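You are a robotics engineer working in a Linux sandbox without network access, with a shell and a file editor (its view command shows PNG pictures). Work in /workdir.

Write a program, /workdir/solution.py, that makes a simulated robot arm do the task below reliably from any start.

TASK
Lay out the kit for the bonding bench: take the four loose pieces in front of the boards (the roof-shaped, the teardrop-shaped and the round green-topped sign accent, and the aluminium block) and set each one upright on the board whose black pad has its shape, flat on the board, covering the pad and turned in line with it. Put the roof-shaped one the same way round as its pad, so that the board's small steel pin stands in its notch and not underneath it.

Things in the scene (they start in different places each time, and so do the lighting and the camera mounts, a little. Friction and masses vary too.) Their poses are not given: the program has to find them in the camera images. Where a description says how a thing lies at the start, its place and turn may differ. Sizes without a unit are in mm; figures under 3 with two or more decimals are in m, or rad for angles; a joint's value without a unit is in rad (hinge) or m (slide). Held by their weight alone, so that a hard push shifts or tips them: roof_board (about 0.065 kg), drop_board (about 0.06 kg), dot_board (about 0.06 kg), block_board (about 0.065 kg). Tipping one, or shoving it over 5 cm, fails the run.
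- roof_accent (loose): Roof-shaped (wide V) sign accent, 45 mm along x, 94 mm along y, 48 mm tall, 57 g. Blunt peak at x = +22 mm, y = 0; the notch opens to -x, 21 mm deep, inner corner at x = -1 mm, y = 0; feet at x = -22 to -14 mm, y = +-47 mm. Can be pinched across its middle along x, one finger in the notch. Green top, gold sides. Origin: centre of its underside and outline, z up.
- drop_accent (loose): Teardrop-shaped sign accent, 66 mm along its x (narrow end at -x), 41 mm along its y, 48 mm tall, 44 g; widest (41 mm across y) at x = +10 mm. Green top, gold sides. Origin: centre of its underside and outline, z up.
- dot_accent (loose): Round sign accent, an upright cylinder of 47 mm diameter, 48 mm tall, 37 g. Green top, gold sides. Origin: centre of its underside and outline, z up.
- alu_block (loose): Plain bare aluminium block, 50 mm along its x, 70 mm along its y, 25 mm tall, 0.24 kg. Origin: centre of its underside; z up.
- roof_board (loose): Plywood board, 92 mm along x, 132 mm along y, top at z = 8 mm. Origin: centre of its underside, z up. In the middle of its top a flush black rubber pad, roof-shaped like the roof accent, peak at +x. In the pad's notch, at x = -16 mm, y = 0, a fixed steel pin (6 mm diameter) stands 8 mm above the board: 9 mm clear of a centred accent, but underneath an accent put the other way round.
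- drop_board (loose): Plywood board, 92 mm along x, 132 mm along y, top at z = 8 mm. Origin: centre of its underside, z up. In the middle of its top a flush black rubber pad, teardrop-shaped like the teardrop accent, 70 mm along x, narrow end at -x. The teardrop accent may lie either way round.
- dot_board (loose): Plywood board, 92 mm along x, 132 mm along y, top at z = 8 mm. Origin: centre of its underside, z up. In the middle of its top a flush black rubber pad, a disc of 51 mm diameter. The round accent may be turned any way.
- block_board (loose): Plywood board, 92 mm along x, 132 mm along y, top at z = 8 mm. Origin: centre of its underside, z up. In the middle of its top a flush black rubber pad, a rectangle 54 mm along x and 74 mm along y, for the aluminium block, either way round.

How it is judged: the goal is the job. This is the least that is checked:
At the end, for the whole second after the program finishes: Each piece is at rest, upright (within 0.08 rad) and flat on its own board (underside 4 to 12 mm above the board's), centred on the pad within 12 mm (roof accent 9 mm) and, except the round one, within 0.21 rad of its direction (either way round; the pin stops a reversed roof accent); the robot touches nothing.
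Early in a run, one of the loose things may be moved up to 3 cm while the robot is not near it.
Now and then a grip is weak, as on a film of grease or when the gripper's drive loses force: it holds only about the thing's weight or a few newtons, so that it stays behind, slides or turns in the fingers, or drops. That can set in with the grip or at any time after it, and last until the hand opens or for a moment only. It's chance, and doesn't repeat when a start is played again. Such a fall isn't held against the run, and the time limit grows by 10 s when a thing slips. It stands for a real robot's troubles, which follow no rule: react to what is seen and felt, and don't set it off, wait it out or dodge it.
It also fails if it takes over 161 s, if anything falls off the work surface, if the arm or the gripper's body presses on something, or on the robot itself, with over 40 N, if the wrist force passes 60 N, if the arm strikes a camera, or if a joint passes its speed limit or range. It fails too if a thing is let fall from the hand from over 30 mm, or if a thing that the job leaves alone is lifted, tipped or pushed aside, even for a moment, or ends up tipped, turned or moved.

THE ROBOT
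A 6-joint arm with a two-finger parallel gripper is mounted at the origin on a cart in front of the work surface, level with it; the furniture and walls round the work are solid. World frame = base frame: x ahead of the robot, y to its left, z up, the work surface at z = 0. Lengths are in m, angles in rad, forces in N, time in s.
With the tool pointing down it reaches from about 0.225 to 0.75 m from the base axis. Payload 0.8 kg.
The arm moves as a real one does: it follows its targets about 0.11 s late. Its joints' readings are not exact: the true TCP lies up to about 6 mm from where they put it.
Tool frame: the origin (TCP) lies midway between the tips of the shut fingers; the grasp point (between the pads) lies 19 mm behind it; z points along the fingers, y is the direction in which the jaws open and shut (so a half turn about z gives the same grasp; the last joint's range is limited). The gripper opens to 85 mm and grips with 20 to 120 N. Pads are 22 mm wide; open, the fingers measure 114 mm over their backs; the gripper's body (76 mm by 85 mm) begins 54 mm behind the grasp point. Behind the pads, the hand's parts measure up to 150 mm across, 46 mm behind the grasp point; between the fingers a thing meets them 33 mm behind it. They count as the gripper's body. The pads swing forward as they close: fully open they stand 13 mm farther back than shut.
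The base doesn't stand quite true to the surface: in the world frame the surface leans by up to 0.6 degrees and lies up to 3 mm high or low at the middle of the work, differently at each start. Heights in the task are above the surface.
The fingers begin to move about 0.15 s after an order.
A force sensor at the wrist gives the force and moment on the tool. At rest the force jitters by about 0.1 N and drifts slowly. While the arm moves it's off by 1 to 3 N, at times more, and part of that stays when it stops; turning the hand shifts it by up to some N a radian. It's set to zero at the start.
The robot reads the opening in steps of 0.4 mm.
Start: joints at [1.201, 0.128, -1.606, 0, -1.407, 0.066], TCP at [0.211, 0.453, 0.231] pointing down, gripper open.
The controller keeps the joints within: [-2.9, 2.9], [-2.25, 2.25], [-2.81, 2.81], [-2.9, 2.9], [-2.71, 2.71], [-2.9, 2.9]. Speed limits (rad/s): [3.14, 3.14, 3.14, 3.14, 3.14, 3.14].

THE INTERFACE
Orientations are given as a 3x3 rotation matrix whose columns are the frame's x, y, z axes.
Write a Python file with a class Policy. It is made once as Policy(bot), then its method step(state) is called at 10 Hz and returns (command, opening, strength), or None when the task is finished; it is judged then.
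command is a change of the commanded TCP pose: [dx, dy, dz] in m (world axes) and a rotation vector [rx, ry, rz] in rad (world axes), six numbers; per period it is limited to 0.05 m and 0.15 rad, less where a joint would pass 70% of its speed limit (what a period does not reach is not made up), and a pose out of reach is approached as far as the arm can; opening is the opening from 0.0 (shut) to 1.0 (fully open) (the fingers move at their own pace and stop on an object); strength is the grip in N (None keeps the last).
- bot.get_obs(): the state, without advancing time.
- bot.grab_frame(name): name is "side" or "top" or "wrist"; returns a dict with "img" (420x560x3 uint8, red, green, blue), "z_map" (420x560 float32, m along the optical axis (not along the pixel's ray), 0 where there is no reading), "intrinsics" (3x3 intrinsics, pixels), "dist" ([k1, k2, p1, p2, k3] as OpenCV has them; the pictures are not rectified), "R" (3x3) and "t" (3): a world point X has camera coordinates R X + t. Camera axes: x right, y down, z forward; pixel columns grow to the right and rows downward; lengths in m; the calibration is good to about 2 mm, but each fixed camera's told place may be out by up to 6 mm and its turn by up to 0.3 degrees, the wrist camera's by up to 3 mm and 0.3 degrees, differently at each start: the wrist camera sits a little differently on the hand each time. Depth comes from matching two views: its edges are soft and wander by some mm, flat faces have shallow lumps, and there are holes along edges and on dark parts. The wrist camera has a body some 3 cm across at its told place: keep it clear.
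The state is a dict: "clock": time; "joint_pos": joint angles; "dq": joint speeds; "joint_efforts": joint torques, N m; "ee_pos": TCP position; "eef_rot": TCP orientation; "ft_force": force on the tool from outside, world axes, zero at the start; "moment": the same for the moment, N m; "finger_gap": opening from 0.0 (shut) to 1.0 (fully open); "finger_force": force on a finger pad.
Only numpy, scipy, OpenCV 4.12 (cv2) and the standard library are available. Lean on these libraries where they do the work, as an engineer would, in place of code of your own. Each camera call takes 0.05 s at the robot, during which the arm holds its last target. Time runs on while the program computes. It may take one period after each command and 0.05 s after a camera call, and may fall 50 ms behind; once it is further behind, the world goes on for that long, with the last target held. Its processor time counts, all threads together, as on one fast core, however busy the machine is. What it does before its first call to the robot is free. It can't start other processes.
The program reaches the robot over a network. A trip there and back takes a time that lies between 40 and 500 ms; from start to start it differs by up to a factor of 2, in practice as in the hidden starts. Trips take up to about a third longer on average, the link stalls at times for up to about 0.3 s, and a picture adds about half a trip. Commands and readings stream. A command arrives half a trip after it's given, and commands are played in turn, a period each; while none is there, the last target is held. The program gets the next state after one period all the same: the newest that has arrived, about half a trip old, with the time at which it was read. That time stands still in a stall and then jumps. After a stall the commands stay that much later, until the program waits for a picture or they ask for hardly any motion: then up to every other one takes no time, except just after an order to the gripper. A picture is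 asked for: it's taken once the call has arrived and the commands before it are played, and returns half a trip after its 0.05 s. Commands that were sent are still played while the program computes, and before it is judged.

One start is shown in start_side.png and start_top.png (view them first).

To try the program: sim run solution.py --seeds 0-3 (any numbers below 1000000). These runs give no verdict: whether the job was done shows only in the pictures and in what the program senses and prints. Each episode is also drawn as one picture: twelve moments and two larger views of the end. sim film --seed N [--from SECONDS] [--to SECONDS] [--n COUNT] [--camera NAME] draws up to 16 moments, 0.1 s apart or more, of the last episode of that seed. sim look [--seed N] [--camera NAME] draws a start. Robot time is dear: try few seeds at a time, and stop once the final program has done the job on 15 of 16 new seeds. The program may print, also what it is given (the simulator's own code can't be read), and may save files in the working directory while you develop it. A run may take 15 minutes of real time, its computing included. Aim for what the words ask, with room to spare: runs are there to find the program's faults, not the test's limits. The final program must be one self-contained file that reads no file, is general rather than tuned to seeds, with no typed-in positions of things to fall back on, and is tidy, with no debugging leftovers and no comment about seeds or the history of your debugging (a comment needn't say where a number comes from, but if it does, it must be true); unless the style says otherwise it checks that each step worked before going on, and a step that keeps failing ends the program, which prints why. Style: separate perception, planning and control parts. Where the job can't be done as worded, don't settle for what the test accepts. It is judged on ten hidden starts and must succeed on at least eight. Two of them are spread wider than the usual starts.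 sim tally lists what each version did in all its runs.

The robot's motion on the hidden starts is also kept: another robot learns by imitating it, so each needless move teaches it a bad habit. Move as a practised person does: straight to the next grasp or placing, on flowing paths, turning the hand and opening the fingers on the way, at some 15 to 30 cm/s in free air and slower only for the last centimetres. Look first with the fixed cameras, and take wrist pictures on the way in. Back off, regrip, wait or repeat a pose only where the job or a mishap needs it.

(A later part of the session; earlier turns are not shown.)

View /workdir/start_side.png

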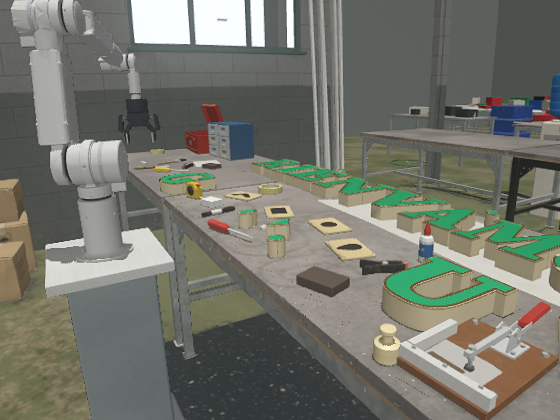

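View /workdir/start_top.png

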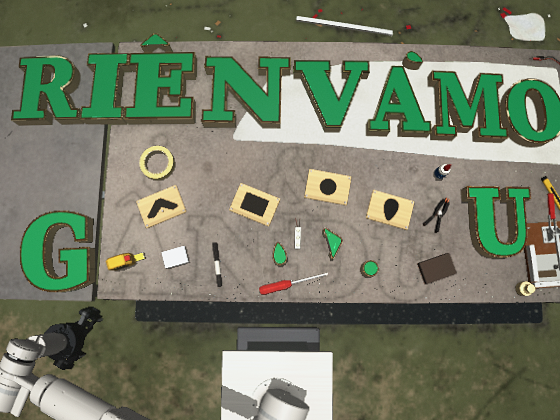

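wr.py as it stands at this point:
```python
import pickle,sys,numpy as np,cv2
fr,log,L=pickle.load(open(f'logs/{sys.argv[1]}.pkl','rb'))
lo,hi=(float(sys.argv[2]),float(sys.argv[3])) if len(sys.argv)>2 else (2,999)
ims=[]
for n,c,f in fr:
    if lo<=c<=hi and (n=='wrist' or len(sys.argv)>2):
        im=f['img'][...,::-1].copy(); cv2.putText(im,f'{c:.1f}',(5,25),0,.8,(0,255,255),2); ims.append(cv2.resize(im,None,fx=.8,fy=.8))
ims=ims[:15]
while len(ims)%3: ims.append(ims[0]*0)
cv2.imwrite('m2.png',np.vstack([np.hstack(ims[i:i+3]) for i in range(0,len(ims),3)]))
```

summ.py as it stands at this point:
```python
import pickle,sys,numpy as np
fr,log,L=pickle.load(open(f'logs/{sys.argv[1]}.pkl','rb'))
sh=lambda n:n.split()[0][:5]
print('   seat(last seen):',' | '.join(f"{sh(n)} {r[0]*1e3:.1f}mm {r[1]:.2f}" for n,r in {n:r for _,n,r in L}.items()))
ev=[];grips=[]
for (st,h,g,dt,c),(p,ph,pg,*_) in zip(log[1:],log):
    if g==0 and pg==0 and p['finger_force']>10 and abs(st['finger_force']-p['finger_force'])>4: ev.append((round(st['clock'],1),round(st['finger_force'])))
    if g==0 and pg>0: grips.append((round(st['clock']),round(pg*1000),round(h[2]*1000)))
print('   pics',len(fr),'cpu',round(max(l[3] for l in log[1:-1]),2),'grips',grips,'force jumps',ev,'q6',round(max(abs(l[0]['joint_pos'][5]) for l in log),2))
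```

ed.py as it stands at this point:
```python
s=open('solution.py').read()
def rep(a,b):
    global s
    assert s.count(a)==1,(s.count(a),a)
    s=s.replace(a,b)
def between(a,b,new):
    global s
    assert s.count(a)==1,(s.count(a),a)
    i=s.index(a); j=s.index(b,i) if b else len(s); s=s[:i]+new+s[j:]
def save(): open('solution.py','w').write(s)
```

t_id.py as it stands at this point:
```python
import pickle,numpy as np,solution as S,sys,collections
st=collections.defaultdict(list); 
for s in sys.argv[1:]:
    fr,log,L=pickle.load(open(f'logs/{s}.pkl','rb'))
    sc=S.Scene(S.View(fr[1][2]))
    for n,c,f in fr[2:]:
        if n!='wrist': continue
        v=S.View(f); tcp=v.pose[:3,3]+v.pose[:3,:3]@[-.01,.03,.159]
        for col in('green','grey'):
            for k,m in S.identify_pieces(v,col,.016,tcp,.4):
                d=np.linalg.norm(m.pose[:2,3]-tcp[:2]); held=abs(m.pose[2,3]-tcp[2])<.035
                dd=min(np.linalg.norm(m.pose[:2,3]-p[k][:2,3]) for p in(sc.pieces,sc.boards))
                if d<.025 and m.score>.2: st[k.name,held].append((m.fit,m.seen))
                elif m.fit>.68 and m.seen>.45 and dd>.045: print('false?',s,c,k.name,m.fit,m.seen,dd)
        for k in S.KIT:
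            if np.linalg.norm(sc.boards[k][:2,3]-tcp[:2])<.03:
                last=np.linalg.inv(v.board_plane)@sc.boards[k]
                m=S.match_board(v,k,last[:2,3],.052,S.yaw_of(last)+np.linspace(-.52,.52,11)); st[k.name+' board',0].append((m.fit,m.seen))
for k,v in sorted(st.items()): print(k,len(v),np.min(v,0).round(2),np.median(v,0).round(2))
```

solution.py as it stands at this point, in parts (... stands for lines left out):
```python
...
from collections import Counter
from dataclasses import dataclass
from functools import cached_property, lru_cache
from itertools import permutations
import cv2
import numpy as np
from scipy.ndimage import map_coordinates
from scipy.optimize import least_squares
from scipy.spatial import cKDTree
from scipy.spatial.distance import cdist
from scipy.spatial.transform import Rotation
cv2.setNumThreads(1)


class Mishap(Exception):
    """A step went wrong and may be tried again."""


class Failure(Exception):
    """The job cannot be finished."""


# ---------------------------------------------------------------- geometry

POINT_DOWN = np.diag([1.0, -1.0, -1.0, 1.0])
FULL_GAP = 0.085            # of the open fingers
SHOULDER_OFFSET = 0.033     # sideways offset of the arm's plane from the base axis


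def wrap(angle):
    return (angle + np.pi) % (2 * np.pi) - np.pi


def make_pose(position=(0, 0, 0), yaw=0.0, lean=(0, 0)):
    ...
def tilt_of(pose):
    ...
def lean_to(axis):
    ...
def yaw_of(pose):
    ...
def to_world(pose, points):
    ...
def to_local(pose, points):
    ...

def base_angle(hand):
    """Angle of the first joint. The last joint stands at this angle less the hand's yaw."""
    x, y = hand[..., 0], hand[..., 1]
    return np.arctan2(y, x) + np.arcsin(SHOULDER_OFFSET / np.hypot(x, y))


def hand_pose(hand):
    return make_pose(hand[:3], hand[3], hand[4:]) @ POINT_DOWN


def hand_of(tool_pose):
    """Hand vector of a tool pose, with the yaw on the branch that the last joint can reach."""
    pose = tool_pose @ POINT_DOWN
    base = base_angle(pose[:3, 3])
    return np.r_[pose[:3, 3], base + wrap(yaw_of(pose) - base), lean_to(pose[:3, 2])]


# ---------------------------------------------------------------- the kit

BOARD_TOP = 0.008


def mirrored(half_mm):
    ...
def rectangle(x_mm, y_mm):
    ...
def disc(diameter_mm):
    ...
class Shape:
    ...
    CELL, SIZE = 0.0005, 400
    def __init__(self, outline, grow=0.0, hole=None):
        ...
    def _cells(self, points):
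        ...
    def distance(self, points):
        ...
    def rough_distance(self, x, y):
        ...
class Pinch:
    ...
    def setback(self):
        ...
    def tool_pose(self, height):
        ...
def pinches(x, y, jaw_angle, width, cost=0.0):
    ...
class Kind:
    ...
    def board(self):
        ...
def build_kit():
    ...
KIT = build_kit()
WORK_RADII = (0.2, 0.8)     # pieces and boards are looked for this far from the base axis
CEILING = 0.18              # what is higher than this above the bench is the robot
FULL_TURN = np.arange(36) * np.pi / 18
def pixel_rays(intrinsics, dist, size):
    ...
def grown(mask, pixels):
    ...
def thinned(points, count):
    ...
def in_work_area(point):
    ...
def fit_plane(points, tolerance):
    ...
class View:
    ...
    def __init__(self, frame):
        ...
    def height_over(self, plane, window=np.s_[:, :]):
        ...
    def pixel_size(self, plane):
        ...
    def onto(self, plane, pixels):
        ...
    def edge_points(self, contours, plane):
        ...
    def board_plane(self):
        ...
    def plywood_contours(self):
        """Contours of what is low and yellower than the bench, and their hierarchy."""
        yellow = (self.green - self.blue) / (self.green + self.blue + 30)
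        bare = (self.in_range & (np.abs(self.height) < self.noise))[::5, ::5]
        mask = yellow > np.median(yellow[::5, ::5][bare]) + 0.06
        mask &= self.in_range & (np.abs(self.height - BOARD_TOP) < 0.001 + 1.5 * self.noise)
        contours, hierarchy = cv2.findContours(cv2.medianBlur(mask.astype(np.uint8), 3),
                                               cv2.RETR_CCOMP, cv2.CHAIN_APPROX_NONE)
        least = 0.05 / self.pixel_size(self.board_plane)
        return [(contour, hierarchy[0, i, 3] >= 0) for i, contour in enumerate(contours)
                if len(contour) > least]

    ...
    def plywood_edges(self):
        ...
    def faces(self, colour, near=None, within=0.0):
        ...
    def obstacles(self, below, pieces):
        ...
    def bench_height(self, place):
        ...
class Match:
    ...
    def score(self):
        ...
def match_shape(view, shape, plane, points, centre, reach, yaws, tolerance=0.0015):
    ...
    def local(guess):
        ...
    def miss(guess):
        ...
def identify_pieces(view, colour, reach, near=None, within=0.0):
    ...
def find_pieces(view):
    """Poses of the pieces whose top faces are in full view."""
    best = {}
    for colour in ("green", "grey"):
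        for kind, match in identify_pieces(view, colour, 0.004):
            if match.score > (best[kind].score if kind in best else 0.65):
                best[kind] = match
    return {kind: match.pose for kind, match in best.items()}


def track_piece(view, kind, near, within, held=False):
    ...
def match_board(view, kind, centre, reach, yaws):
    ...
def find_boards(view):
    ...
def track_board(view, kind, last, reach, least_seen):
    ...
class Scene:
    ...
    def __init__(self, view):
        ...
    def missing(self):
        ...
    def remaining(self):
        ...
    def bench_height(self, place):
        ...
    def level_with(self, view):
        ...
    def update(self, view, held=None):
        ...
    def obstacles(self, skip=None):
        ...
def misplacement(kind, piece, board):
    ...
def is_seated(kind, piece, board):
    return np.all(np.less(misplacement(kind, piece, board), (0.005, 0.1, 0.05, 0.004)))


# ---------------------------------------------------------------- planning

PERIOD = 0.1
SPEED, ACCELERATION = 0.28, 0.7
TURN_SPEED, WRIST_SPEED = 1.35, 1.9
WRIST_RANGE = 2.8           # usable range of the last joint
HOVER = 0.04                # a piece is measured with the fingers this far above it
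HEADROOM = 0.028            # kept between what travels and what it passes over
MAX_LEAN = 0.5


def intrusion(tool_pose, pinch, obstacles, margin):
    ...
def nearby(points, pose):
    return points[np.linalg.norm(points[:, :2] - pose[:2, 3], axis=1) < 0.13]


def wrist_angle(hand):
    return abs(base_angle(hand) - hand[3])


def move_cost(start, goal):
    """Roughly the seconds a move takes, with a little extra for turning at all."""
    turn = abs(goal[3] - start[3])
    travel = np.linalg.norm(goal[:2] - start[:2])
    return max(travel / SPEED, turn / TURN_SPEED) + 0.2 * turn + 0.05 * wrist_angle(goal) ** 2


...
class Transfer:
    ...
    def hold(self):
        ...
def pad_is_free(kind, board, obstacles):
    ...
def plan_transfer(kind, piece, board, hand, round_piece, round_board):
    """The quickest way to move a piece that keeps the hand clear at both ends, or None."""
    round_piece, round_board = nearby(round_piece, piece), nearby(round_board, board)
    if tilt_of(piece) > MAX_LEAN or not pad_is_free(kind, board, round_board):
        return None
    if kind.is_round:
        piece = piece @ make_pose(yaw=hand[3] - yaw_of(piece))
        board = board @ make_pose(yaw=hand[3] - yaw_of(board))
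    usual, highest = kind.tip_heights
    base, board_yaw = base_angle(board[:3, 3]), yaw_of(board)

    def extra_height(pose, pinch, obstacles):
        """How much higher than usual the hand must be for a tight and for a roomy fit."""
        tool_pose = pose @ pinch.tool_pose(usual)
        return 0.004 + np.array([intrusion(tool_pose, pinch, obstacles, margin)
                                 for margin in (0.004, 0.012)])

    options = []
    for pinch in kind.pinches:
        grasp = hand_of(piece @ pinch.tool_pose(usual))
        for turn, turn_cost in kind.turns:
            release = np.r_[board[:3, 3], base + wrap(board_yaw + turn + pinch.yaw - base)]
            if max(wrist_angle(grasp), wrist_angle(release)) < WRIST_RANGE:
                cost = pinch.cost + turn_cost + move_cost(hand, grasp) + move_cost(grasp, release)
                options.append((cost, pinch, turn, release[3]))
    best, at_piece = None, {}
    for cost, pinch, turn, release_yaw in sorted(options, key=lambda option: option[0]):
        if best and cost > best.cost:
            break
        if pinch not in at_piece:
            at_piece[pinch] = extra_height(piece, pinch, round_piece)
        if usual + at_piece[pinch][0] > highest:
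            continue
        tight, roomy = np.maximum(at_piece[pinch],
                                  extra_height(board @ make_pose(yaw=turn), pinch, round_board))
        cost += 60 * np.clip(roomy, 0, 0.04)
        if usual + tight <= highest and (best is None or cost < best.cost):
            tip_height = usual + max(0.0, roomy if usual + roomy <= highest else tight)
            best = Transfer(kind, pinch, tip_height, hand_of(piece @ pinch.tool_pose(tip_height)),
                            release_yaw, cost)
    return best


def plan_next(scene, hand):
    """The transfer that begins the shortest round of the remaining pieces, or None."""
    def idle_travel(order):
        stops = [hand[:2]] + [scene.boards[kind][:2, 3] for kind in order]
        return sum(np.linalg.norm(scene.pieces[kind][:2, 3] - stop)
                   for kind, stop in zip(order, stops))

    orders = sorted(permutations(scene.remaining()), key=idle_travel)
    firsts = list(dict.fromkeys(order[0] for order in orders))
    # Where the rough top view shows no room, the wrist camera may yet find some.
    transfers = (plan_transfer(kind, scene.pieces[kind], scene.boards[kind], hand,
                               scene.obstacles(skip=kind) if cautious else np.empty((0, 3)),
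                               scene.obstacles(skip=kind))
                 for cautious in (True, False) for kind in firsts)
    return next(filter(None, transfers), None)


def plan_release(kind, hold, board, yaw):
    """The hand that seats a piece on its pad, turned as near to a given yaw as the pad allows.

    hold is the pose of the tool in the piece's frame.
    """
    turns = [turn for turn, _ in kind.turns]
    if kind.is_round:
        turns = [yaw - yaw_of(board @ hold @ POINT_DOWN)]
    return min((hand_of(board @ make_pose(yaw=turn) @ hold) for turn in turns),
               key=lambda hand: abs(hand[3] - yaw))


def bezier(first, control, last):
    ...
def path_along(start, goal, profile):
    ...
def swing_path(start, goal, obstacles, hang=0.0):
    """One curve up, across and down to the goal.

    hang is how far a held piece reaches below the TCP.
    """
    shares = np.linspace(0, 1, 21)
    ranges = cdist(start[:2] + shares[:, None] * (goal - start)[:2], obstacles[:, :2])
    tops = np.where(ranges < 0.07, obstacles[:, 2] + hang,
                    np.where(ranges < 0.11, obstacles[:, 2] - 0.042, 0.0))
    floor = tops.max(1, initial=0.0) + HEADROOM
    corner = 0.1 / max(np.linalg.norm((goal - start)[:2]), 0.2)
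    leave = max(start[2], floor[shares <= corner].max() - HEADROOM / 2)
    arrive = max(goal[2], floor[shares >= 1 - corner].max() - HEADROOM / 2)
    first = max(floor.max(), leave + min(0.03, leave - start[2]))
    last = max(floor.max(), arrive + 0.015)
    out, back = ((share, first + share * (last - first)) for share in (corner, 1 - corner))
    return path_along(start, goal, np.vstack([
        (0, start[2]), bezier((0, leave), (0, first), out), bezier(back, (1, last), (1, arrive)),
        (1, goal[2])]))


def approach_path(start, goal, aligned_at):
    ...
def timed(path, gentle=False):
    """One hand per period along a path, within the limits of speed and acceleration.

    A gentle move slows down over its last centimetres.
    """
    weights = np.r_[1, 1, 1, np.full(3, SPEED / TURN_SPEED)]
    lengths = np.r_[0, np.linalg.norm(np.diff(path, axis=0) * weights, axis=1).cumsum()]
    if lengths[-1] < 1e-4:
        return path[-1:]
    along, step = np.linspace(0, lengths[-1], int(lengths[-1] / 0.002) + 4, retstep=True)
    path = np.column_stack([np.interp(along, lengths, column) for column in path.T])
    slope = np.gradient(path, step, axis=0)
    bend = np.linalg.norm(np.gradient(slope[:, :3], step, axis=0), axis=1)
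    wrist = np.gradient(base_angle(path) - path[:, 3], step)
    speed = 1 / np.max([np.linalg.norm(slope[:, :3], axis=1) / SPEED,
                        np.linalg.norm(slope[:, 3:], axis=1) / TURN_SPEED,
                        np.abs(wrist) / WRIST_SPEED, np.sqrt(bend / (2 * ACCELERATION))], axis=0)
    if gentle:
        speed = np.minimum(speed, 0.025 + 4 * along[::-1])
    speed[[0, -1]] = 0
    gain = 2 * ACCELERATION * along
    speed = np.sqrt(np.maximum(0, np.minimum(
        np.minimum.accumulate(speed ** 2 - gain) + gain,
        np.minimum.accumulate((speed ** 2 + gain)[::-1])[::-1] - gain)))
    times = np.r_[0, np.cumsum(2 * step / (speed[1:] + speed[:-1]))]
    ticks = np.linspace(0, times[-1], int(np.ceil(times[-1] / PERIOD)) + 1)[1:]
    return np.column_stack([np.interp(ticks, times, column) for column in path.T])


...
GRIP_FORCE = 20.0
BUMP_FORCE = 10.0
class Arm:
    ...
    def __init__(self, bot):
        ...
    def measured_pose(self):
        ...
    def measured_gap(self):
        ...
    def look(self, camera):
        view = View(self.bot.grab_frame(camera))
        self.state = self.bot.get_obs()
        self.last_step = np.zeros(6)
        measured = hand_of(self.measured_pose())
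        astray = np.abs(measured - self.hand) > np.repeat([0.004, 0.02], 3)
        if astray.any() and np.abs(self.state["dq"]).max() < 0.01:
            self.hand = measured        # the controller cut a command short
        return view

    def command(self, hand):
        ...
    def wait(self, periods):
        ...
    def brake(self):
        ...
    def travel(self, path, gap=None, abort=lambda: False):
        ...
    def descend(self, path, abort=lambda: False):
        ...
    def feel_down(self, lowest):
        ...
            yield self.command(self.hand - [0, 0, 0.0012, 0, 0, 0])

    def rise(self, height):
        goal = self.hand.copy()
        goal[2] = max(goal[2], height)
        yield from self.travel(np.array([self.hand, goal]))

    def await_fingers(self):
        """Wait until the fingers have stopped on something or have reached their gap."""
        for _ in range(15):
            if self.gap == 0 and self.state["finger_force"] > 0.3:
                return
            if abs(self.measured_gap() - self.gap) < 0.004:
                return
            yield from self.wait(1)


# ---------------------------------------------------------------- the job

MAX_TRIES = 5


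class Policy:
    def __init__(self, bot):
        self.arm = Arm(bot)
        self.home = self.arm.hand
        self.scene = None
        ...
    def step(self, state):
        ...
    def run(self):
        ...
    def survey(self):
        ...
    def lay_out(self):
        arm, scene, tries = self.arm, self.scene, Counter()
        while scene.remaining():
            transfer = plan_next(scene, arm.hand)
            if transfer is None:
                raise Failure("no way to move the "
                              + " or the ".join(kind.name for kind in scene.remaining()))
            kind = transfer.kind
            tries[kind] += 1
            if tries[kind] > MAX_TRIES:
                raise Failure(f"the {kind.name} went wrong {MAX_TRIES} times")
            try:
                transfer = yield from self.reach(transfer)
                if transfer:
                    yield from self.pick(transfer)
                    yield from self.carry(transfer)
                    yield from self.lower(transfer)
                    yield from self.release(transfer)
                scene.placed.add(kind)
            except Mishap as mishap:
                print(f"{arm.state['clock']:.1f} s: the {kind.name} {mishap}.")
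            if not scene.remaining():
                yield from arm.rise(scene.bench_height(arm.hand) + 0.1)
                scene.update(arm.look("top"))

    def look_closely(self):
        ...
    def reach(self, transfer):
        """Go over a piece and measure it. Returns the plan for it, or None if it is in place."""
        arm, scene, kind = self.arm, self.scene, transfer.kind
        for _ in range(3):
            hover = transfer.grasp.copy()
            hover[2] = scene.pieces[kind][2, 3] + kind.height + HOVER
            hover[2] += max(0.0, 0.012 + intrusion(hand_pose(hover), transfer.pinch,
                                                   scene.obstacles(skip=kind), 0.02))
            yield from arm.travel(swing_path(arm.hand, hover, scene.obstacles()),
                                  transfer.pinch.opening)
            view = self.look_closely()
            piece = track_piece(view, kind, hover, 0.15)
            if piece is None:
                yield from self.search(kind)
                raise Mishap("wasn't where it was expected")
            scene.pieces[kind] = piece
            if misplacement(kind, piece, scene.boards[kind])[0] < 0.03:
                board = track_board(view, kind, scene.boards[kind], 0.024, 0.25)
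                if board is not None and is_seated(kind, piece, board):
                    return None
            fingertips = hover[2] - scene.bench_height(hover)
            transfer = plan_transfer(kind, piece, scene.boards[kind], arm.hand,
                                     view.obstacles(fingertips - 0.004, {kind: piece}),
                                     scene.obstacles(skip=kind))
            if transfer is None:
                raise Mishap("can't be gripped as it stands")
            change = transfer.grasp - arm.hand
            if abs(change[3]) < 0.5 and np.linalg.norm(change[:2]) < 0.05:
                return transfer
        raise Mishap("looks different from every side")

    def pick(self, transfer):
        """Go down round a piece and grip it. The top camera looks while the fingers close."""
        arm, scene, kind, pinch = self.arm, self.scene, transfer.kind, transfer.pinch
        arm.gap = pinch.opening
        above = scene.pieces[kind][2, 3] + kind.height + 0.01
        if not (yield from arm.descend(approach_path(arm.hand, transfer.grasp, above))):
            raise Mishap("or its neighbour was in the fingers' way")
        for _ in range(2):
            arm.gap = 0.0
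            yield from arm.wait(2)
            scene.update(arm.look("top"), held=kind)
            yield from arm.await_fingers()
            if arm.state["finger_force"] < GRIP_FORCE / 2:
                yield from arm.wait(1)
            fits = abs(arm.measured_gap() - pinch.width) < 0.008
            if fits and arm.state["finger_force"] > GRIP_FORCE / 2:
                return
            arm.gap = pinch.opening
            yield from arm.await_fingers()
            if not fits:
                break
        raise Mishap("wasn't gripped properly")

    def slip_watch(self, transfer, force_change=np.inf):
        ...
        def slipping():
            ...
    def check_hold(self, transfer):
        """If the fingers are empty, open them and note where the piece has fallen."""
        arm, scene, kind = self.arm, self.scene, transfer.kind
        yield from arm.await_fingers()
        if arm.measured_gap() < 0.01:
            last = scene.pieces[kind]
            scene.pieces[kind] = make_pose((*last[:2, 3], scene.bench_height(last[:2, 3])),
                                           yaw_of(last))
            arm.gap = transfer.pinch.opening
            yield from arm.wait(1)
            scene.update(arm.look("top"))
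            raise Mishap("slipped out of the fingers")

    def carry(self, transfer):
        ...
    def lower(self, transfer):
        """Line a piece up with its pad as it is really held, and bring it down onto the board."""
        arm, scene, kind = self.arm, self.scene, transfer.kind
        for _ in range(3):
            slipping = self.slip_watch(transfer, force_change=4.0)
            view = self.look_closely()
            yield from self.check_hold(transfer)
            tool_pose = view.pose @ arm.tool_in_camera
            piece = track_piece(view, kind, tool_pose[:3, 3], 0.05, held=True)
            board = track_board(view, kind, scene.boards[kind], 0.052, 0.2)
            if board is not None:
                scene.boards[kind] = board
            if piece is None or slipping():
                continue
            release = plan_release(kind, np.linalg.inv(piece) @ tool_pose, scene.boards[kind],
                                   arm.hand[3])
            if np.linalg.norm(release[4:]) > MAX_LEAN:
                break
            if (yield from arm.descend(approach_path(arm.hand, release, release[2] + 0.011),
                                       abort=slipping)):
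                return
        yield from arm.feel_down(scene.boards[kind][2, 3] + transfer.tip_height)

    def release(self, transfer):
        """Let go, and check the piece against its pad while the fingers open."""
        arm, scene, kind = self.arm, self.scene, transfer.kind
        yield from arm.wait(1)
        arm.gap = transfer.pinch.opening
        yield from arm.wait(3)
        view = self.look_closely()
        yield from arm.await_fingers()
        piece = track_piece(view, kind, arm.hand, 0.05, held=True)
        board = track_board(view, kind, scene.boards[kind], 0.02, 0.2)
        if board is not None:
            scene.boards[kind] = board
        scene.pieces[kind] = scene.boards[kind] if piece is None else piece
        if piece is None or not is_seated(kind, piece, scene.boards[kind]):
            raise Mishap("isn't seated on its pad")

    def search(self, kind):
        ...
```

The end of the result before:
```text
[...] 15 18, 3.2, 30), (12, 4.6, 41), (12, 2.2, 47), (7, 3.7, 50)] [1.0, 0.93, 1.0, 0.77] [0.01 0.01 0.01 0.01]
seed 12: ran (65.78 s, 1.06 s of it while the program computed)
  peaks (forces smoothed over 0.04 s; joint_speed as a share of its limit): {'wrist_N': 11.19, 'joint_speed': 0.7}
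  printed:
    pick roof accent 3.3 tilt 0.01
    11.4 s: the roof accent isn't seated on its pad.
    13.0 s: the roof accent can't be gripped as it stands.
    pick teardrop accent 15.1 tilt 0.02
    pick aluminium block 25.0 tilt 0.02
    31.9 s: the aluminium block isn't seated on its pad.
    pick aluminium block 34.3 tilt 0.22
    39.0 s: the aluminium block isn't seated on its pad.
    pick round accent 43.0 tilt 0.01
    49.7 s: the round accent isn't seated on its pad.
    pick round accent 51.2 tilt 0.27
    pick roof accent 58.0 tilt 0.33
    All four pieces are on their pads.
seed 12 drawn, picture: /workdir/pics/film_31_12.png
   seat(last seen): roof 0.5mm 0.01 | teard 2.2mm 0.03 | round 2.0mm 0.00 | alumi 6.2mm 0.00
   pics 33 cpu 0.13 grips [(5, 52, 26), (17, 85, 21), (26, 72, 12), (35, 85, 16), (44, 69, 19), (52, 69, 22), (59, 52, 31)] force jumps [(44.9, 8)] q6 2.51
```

```bash
cd /workdir; python3 wr.py 12 9 42; python3 summ.py 12; python3 - <<'E'
import pickle,numpy as np
fr,log,L=pickle.load(open('logs/12.pkl','rb'))
print([l for l in L if l[2][0]<.07])
for st,h,g,dt,c in log:
    if abs(st['dq']).max()>1.6: print(st['clock'],st['joint_pos'].round(2),st['dq'].round(2))
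E
```

View /workdir/m2.png

View /workdir/pics/film_31_12.png

```text
   seat(last seen): roof 0.5mm 0.01 | teard 2.2mm 0.03 | round 2.0mm 0.00 | alumi 6.2mm 0.00
   pics 33 cpu 0.13 grips [(5, 52, 26), (17, 85, 21), (26, 72, 12), (35, 85, 16), (44, 69, 19), (52, 69, 22), (59, 52, 31)] force jumps [(44.9, 8)] q6 2.51
[('mis', 'roof accent', [0.0522, 0.0265, 0.2107, 0.0002]), ('mis', 'roof accent', [0.0527, 0.0651, 0.3152, 0.0004]), ('mis', 'roof accent', [0.0668, 0.0616, 0.0, 0.0066]), ('mis', 'teardrop accent', [0.0007, 0.0049, 0.0, 0.0009]), ('mis', 'roof accent', [0.0664, 0.0572, 0.0, 0.0067]), ('mis', 'teardrop accent', [0.0021, 0.0266, 0.0, 0.0005]), ('mis', 'aluminium block', [0.0536, 0.0007, 0.2394, 0.0024]), ('mis', 'aluminium block', [0.0545, 0.0009, 0.2463, 0.0041]), ('mis', 'roof accent', [0.0662, 0.0638, 0.0, 0.008]), ('mis', 'teardrop accent', [0.003, 0.0317, 0.0, 0.0024]), ('mis', 'aluminium block', [0.0053, 0.0013, 0.0, 0.0]), ('mis', 'aluminium block', [0.0033, 0.0064, 0.0058, 0.0006]), ('mis', 'aluminium block', [0.0048, 0.0027, 0.0, 0.0002]), ('mis', 'roof accent', [0.0665, 0.0575, 0.0, 0.0077]), ('mis', 'teardrop accent', [0.0019, 0.031, 0.0, 0.0003]), ('mis', 'round accent', [0.052, 0.0, 0.2481, 0.0006]), ('mis', 'round accent', [0.0524, 0.0, 0.2847, 0.0011]), ('mis', 'roof accent', [0.0667, 0.0675, 0.0, 0.0072]), ('mis', 'teardrop accent', [0.0024, 0.023, 0.0, 0.0015]), ('mis', 'aluminium block', [0.0047, 0.0743, 0.0, 0.0008]), ('mis', 'round accent', [0.0006, 0.0, 0.0, 0.0011]), ('mis', 'roof accent', [0.0493, 0.0502, 0.3233, 0.0009]), ('mis', 'teardrop accent', [0.0026, 0.0279, 0.0, 0.0019]), ('mis', 'round accent', [0.0025, 0.0, 0.0, 0.0018]), ('mis', 'aluminium block', [0.0051, 0.0072, 0.0, 0.002]), ('mis', 'roof accent', [0.0005, 0.0055, 0.0, 0.001]), ('mis', 'teardrop accent', [0.0022, 0.0289, 0.0, 0.0007]), ('mis', 'round accent', [0.002, 0.0, 0.0, 0.0021]), ('mis', 'aluminium block', [0.0062, 0.0002, 0.0, 0.0018])]
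36.85 [ 0.04  1.22 -0.41  0.02 -1.71  0.09] [ 0.01 -1.14 -1.79 -0.03  0.99  0.01]
53.8917 [ 0.54  1.13 -0.5   0.11 -1.71 -0.71] [ 0.15 -1.18 -1.78 -0.23  1.08  0.07]
53.9417 [ 0.55  1.07 -0.6   0.1  -1.64 -0.71] [ 0.2  -1.3  -2.05 -0.28  1.32  0.11]
```

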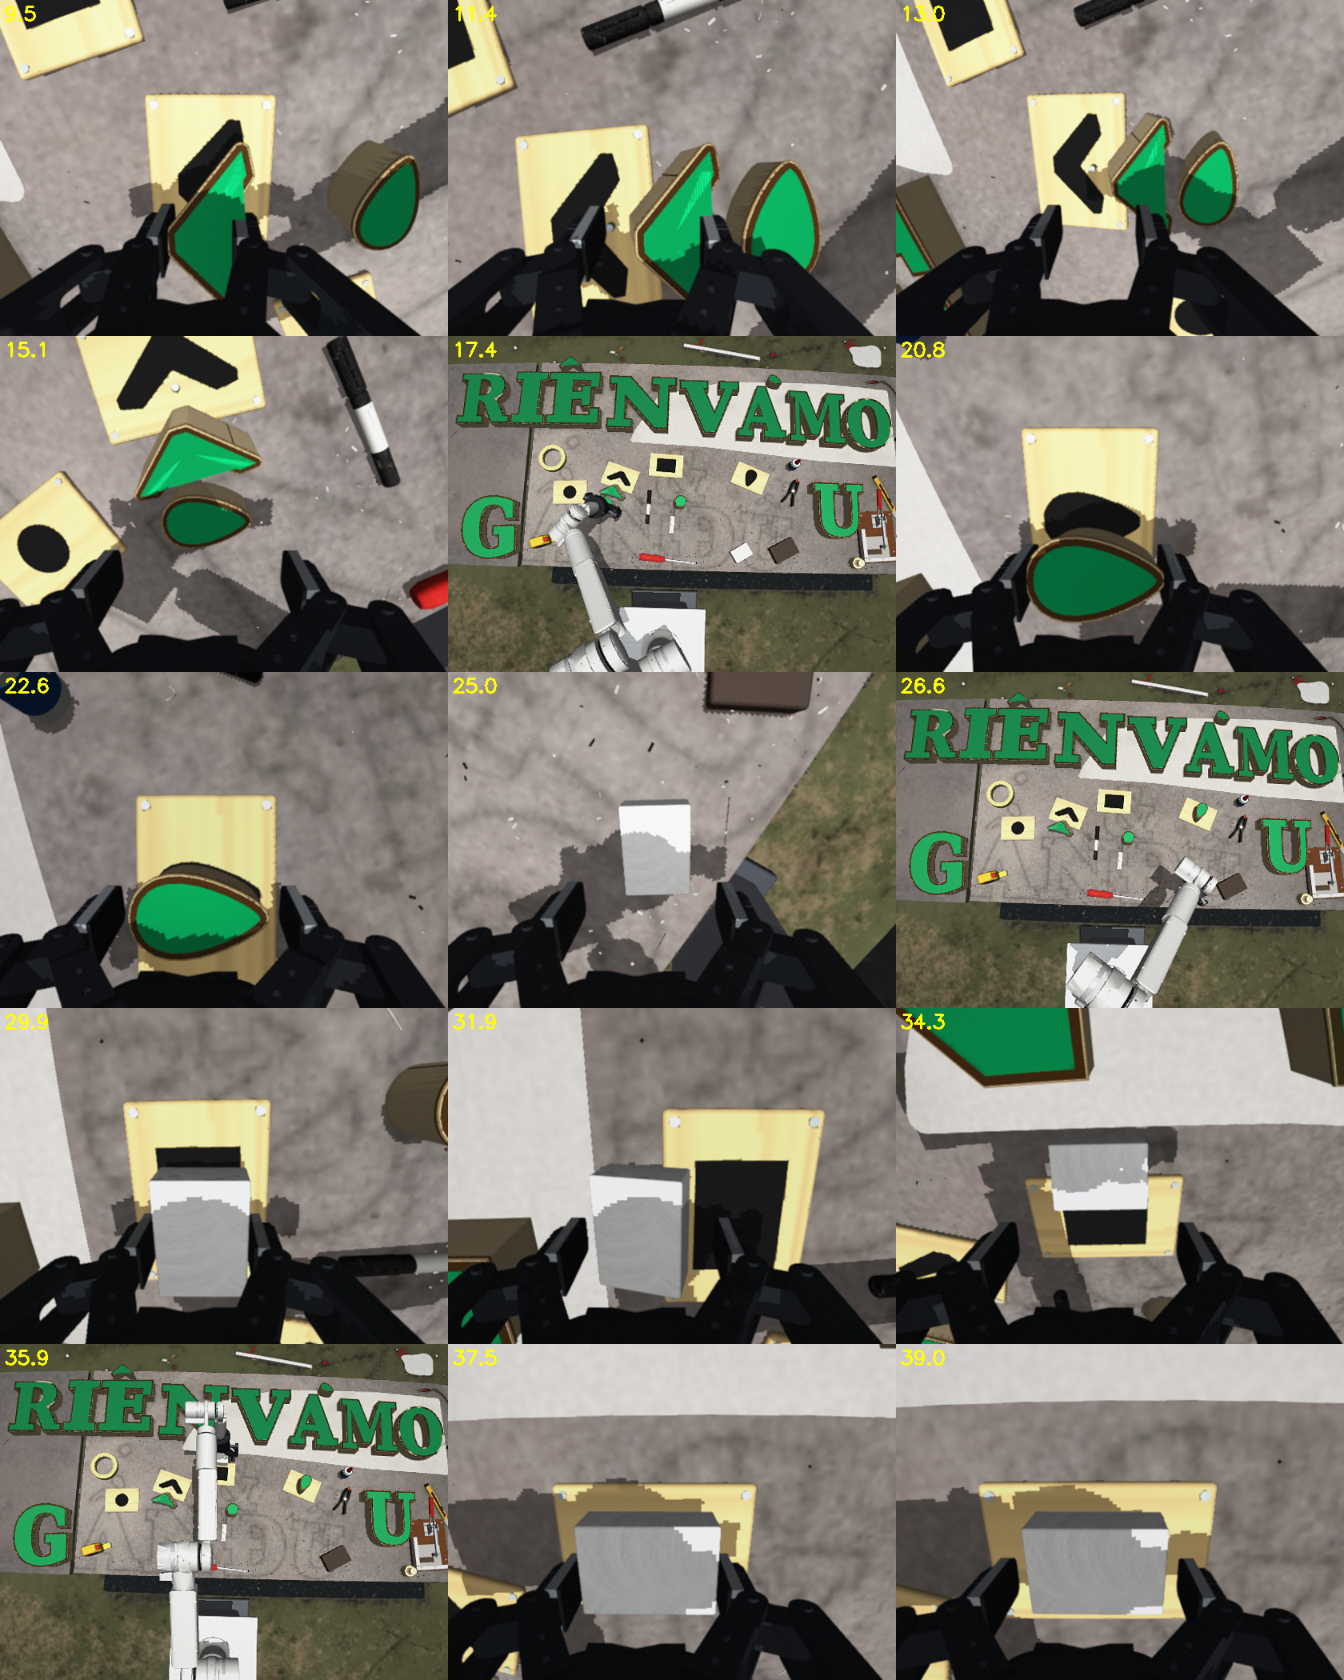

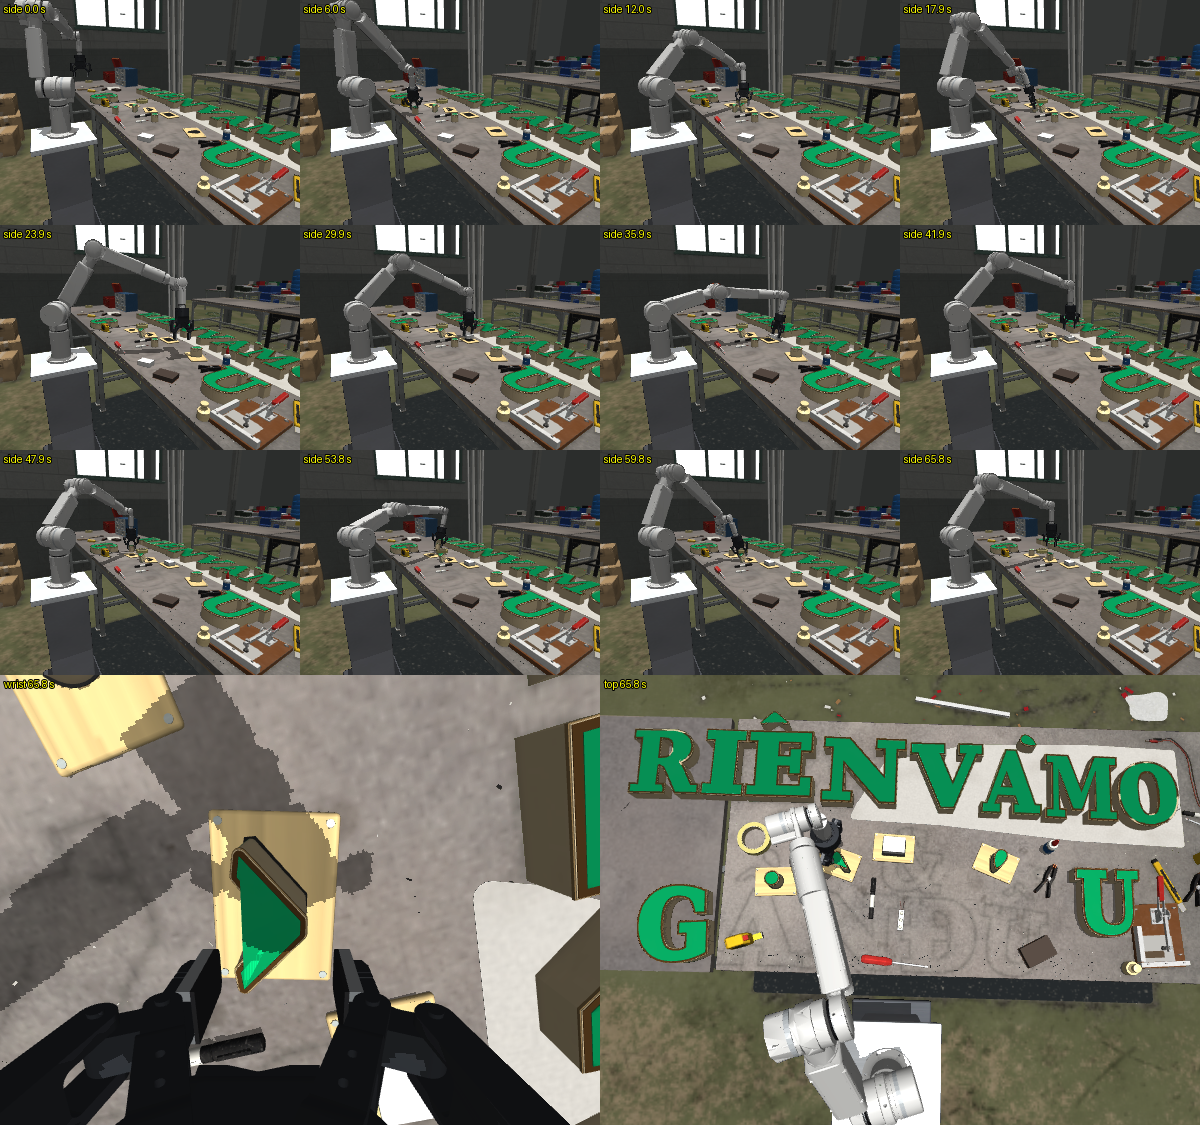

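```bash
cd /workdir; python3 - <<'E'
import pickle,numpy as np,solution as S
ff=[];dq=[]
for s in (0,1,2,3,4,6,7,8,9,10,12,15):
    fr,log,L=pickle.load(open(f'logs/{s}.pkl','rb'))
    ff+=[l[0]['finger_force'] for l,p,pp in zip(log[12:],log[6:],log) if l[2]>0 and p[2]>0 and pp[2]>0]
    dq+=[(np.abs(l[0]['dq']).max(),np.linalg.norm(l[0]['ee_pos']-p[1][:3])) for l,p,pp in zip(log[2:],log[1:],log) if l[0]['clock']-p[0]['clock']>.4]
print('open force',max(ff)); print(np.percentile(dq,[50,90,99],axis=0))
for k in range(16):
    f=pickle.load(open(f'data/start_{k}.pkl','rb'))['top']; v=S.View(f); sc=S.Scene(v)
    y=(v.green-v.blue)/(v.green+v.blue+30); b=np.median(y[v.in_range&(abs(v.height)<.003)])
    P=v.points.reshape(-1,3); m=np.any([kd.board.distance(S.to_local(p,P)[:,:2])<-.005 for kd,p in sc.boards.items()],0)
    print(k,round(b,3),np.percentile(y.ravel()[m]-b,[3,50]).round(3),np.percentile(y[v.in_range&(abs(v.height)<.002)]-b,97).round(3),'r',[round(float(np.hypot(*p[:2,3])),2) for p in sc.boards.values()],[round(float(np.hypot(*p[:2,3])),2) for p in sc.pieces.values()])
E
```

```bash
cd /workdir; python3 - <<'E'
from ed import *
rep('''SHOULDER_OFFSET = 0.033     # sideways offset of the arm's plane from the base axis
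''','''# The arm's dimensions, fitted to its joint and TCP readings.
SHOULDER_OFFSET, SHOULDER_HEIGHT = 0.033, 0.2425
UPPER_ARM, FOREARM, WRIST_TO_TCP = 0.3645, 0.4585, 0.298
''')
rep('''def hand_pose(hand):''','''def elbow_angle(hand):
    """How far the elbow is bent: zero at full stretch and beyond."""
    lean = np.insert(hand[..., 4:], 2, 0.0, axis=-1)
    wrist = hand[..., :3] + Rotation.from_rotvec(lean).apply((0, 0, WRIST_TO_TCP))
    span = np.sum((wrist - (0, 0, SHOULDER_HEIGHT)) ** 2, axis=-1) - SHOULDER_OFFSET ** 2
    return np.arccos(np.clip((span - UPPER_ARM ** 2 - FOREARM ** 2) / (2 * UPPER_ARM * FOREARM),
                             -1, 1))


def hand_pose(hand):''')
rep("TURN_SPEED, WRIST_SPEED = 1.35, 1.9","TURN_SPEED, JOINT_SPEED = 1.35, 1.8")
rep('''    wrist = np.gradient(base_angle(path) - path[:, 3], step)
''','''    joints = np.gradient([base_angle(path) - path[:, 3], elbow_angle(path)], step, axis=1)
''')
rep('''np.abs(wrist) / WRIST_SPEED, np.sqrt(bend / (2 * ACCELERATION))], axis=0)''','''np.abs(joints).max(0) / JOINT_SPEED,
                        np.sqrt(bend / (2 * ACCELERATION))], axis=0)''')
rep('''def move_cost(start, goal):''','''def can_lean(hand):
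    """Whether the arm can hold the hand at its slant."""
    lean = np.linalg.norm(hand[4:])
    return lean < 0.1 or (lean < MAX_LEAN and elbow_angle(hand) > 0.45)


def move_cost(start, goal):''')
rep('''    if kind.is_round:
        piece = piece @''','''    if not can_lean(hand_of(piece @ POINT_DOWN)):       # then the fingers will straighten it
        middle = to_world(piece, np.array([0, 0, kind.height / 2]))
        piece = make_pose(middle - (0, 0, kind.height / 2), yaw_of(piece))
    if kind.is_round:
        piece = piece @''')
rep("            if np.linalg.norm(release[4:]) > MAX_LEAN:","            if not can_lean(release):")
rep('''def plan_next(scene, hand):
    """The transfer that begins the shortest round of the remaining pieces, or None."""''','''def plan_next(scene, hand, postponed=None):
    """The transfer that begins the shortest round of the remaining pieces, or None."""''')
rep("    firsts = list(dict.fromkeys(order[0] for order in orders))\n","    firsts = sorted(dict.fromkeys(order[0] for order in orders), key=lambda k: k is postponed)\n")
rep('''class Failure(Exception):''','''class Blocked(Mishap):
    """There is no room for the fingers round a piece; moving another first may help."""


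class Failure(Exception):''')
rep('''raise Mishap("can't be gripped as it stands")''','''raise Blocked("can't be gripped as it stands")''')
rep('''        arm, scene, tries = self.arm, self.scene, Counter()
''','''        arm, scene, tries, postponed = self.arm, self.scene, Counter(), None
''')
rep("plan_next(scene, arm.hand)","plan_next(scene, arm.hand, postponed)")
rep('''the {kind.name} {mishap}.")
''','''the {kind.name} {mishap}.")
                postponed = kind if isinstance(mishap, Blocked) else None
''')
rep('''    corner = 0.1 / max(np.linalg.norm((goal - start)[:2]), 0.2)
''','''    distance = np.linalg.norm((goal - start)[:2])
    corner = 0.1 / max(distance, 0.2)
''')
rep("leave + min(0.03, leave - start[2]))","leave + min(0.03, leave - start[2], distance / 3))")
rep("arrive + 0.015)","arrive + min(0.015, distance / 6))")
rep('''            if match.score > (best[kind].score if kind in best else 0.65):
                best[kind] = match
''','''            if match.fit > 0.7 and match.seen > 0.8:
                best[kind] = max(match, best.get(kind, match), key=lambda m: m.score)
''')
between("    def await_fingers","# ------------",'''    def await_fingers(self):
        """Wait until the fingers have reached their gap or have stopped on something."""
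        before = self.state
        for _ in range(15):
            now = self.state
            stopped = (now["clock"] > before["clock"] + PERIOD / 2
                       and abs(now["finger_gap"] - before["finger_gap"]) < 0.01)
            gripping = self.gap == 0 and now["finger_force"] > (0.05 if stopped else GRIP_FORCE / 2)
            if gripping or abs(self.measured_gap() - self.gap) < 0.004:
                return
            before = now
            yield from self.wait(1)


''')
rep('''            if arm.state["finger_force"] < GRIP_FORCE / 2:
                yield from arm.wait(1)
''','')
rep('''        yield from arm.wait(1)
        arm.gap = transfer.pinch.opening
        yield from arm.wait(3)
''','''        arm.gap = transfer.pinch.opening
        yield from arm.wait(3)
''')
rep("np.repeat([0.004, 0.02], 3)","np.repeat([0.002, 0.02], 3)")
save()
E
python3 t_top.py | cut -c1-3,38-120 | head -4
```

```text
open force 0.0
[[0.00217265 0.00329806]
 [0.00659032 0.00452339]
 [0.0094045  0.00513265]]
0 0.028 [0.093 0.116] 0.01 r [0.62, 0.72, 0.67, 0.7] [0.49, 0.55, 0.51, 0.56]
1 0.051 [0.102 0.122] 0.01 r [0.64, 0.65, 0.66, 0.71] [0.63, 0.48, 0.43, 0.49]
2 0.033 [0.089 0.11 ] 0.009 r [0.64, 0.65, 0.65, 0.72] [0.52, 0.49, 0.49, 0.59]
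3 0.019 [0.108 0.124] 0.01 r [0.64, 0.72, 0.71, 0.7] [0.42, 0.46, 0.47, 0.5]
4 0.029 [0.059 0.097] 0.009 r [0.57, 0.65, 0.59, 0.71] [0.48, 0.45, 0.59, 0.54]
5 0.041 [0.09  0.111] 0.009 r [0.66, 0.64, 0.65, 0.69] [0.51, 0.53, 0.5, 0.43]
6 0.018 [0.098 0.112] 0.01 r [0.66, 0.65, 0.65, 0.72] [0.51, 0.47, 0.49, 0.58]
7 0.025 [0.107 0.117] 0.01 r [0.64, 0.71, 0.68, 0.68] [0.56, 0.5, 0.52, 0.55]
8 0.054 [0.075 0.1  ] 0.01 r [0.63, 0.61, 0.57, 0.66] [0.49, 0.52, 0.44, 0.59]
9 0.03 [0.045 0.086] 0.009 r [0.57, 0.7, 0.71, 0.66] [0.49, 0.44, 0.53, 0.52]
10 0.034 [0.063 0.097] 0.01 r [0.66, 0.66, 0.67, 0.69] [0.5, 0.62, 0.55, 0.55]
11 0.024 [0.105 0.127] 0.01 r [0.68, 0.7, 0.61, 0.69] [0.56, 0.51, 0.5, 0.53]
12 0.023 [0.083 0.105] 0.009 r [0.69, 0.71, 0.67, 0.69] [0.57, 0.55, 0.45, 0.46]
13 0.027 [0.082 0.098] 0.01 r [0.72, 0.7, 0.63, 0.71] [0.57, 0.56, 0.44, 0.58]
14 0.03 [0.091 0.108] 0.01 r [0.69, 0.7, 0.66, 0.71] [0.59, 0.44, 0.53, 0.53]
15 0.032 [0.085 0.109] 0.01 r [0.58, 0.64, 0.72, 0.7] [0.68, 0.54, 0.43, 0.52]
```

```text
0 [8, 5.0, 30), (12, 4.3, 41), (12, 1.6, 47), (8, 3.2, 50)] [1.0, 1.0, 1.0, 1.0] [0.00
1 [8, 4.1, 30), (12, 5.0, 41), (12, 2.7, 47), (5, 4.3, 50)] [1.0, 1.0, 1.0, 1.0] [0.00
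2 [8, 3.5, 30), (12, 2.7, 41), (12, 4.0, 47), (7, 4.6, 50)] [1.0, 1.0, 1.0, 1.0] [0.00
3 [8, 4.5, 30), (12, 4.0, 41), (12, 1.9, 47), (4, 3.8, 50)] [1.0, 1.0, 0.97, 0.91] [0.
```

```bash
cd /workdir; python3 - <<'E'
from ed import *
rep('''        yellow = (self.green - self.blue) / (self.green + self.blue + 30)
''','''        yellow = (self.green - self.blue) / (self.green + self.blue + 100)
''')
rep('''        mask = yellow > np.median(yellow[::5, ::5][bare]) + 0.06
''','''        mask = yellow > np.median(yellow[::5, ::5][bare]) + 0.035
        mask |= (self.green > 250) & (self.height > BOARD_TOP / 2)      # overexposed
''')
rep('''        if astray.any() and np.abs(self.state["dq"]).max() < 0.01:''','''        if camera == "wrist" and astray.any() and np.abs(self.state["dq"]).max() < 0.01:''')
rep("np.repeat([0.002, 0.02], 3)","np.repeat([0.0025, 0.02], 3)")
save()
import pickle,numpy as np,solution as S
dq=[]
for s in (0,1,2,3,4,6,7,8,9,10,15):
    fr,log,L=pickle.load(open(f'logs/{s}.pkl','rb'))
    dq+=[(np.abs(l[0]['dq']).max(),np.abs(l[0]['ee_pos']-pp[1][:3]).max()) for l,p,pp in zip(log[2:],log[1:],log) if l[0]['clock']-p[0]['clock']>.4 and p[3]>.01]
print(np.percentile(dq,[50,90,100],axis=0))
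for gain in ((1,1,1),(.55,.55,.55),(1.25,1.25,1.25),(1.1,1,.85),(.9,1,1.12),(1.25,1.15,1.)):
    bad=[];err=[]
    for k in range(16):
        f=pickle.load(open(f'data/start_{k}.pkl','rb'))['top']; ref=S.Scene(S.View(f))
        f['img']=np.clip(f['img']*np.array(gain),0,255).astype(np.uint8); sc=S.Scene(S.View(f))
        if sc.missing(): bad.append((k,sc.missing())); continue
        err+=[(np.linalg.norm((a[kd]-b[kd])[:3,3]),0 if kd.is_round or kd.colour=='grey' else abs(S.wrap(S.yaw_of(a[kd])-S.yaw_of(b[kd])))) for a,b in((sc.boards,ref.boards),(sc.pieces,ref.pieces)) for kd in S.KIT]
    print(gain,bad,np.max(err,0).round(4))
E
python3 t_id.py 0 1 2 3 4 8 9 10 15 | grep board
```

```text
[[0.00205116 0.0007908 ]
 [0.00649623 0.00137937]
 [0.01485445 0.00186321]]
(1, 1, 1) [] [0. 0.]
(0.55, 0.55, 0.55) [(7, ["the teardrop accent's board"])] [0.002  0.0257]
(1.25, 1.25, 1.25) [] [0.0007 0.0135]
(1.1, 1, 0.85) [(6, ['the aluminium block']), (7, ['the aluminium block', "the teardrop accent's board"])] [0.0024 0.029 ]
(0.9, 1, 1.12) [] [0.0009 0.0238]
(1.25, 1.15, 1.0) [(7, ["the teardrop accent's board"])] [0.0023 0.0266]
('aluminium block board', 0) 18 [0.45 0.31] [0.6 0.4]
('roof accent board', 0) 17 [0.42 0.32] [0.66 0.46]
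('round accent board', 0) 18 [0.53 0.41] [0.66 0.55]
('teardrop accent board', 0) 18 [0.49 0.37] [0.6  0.51]
```

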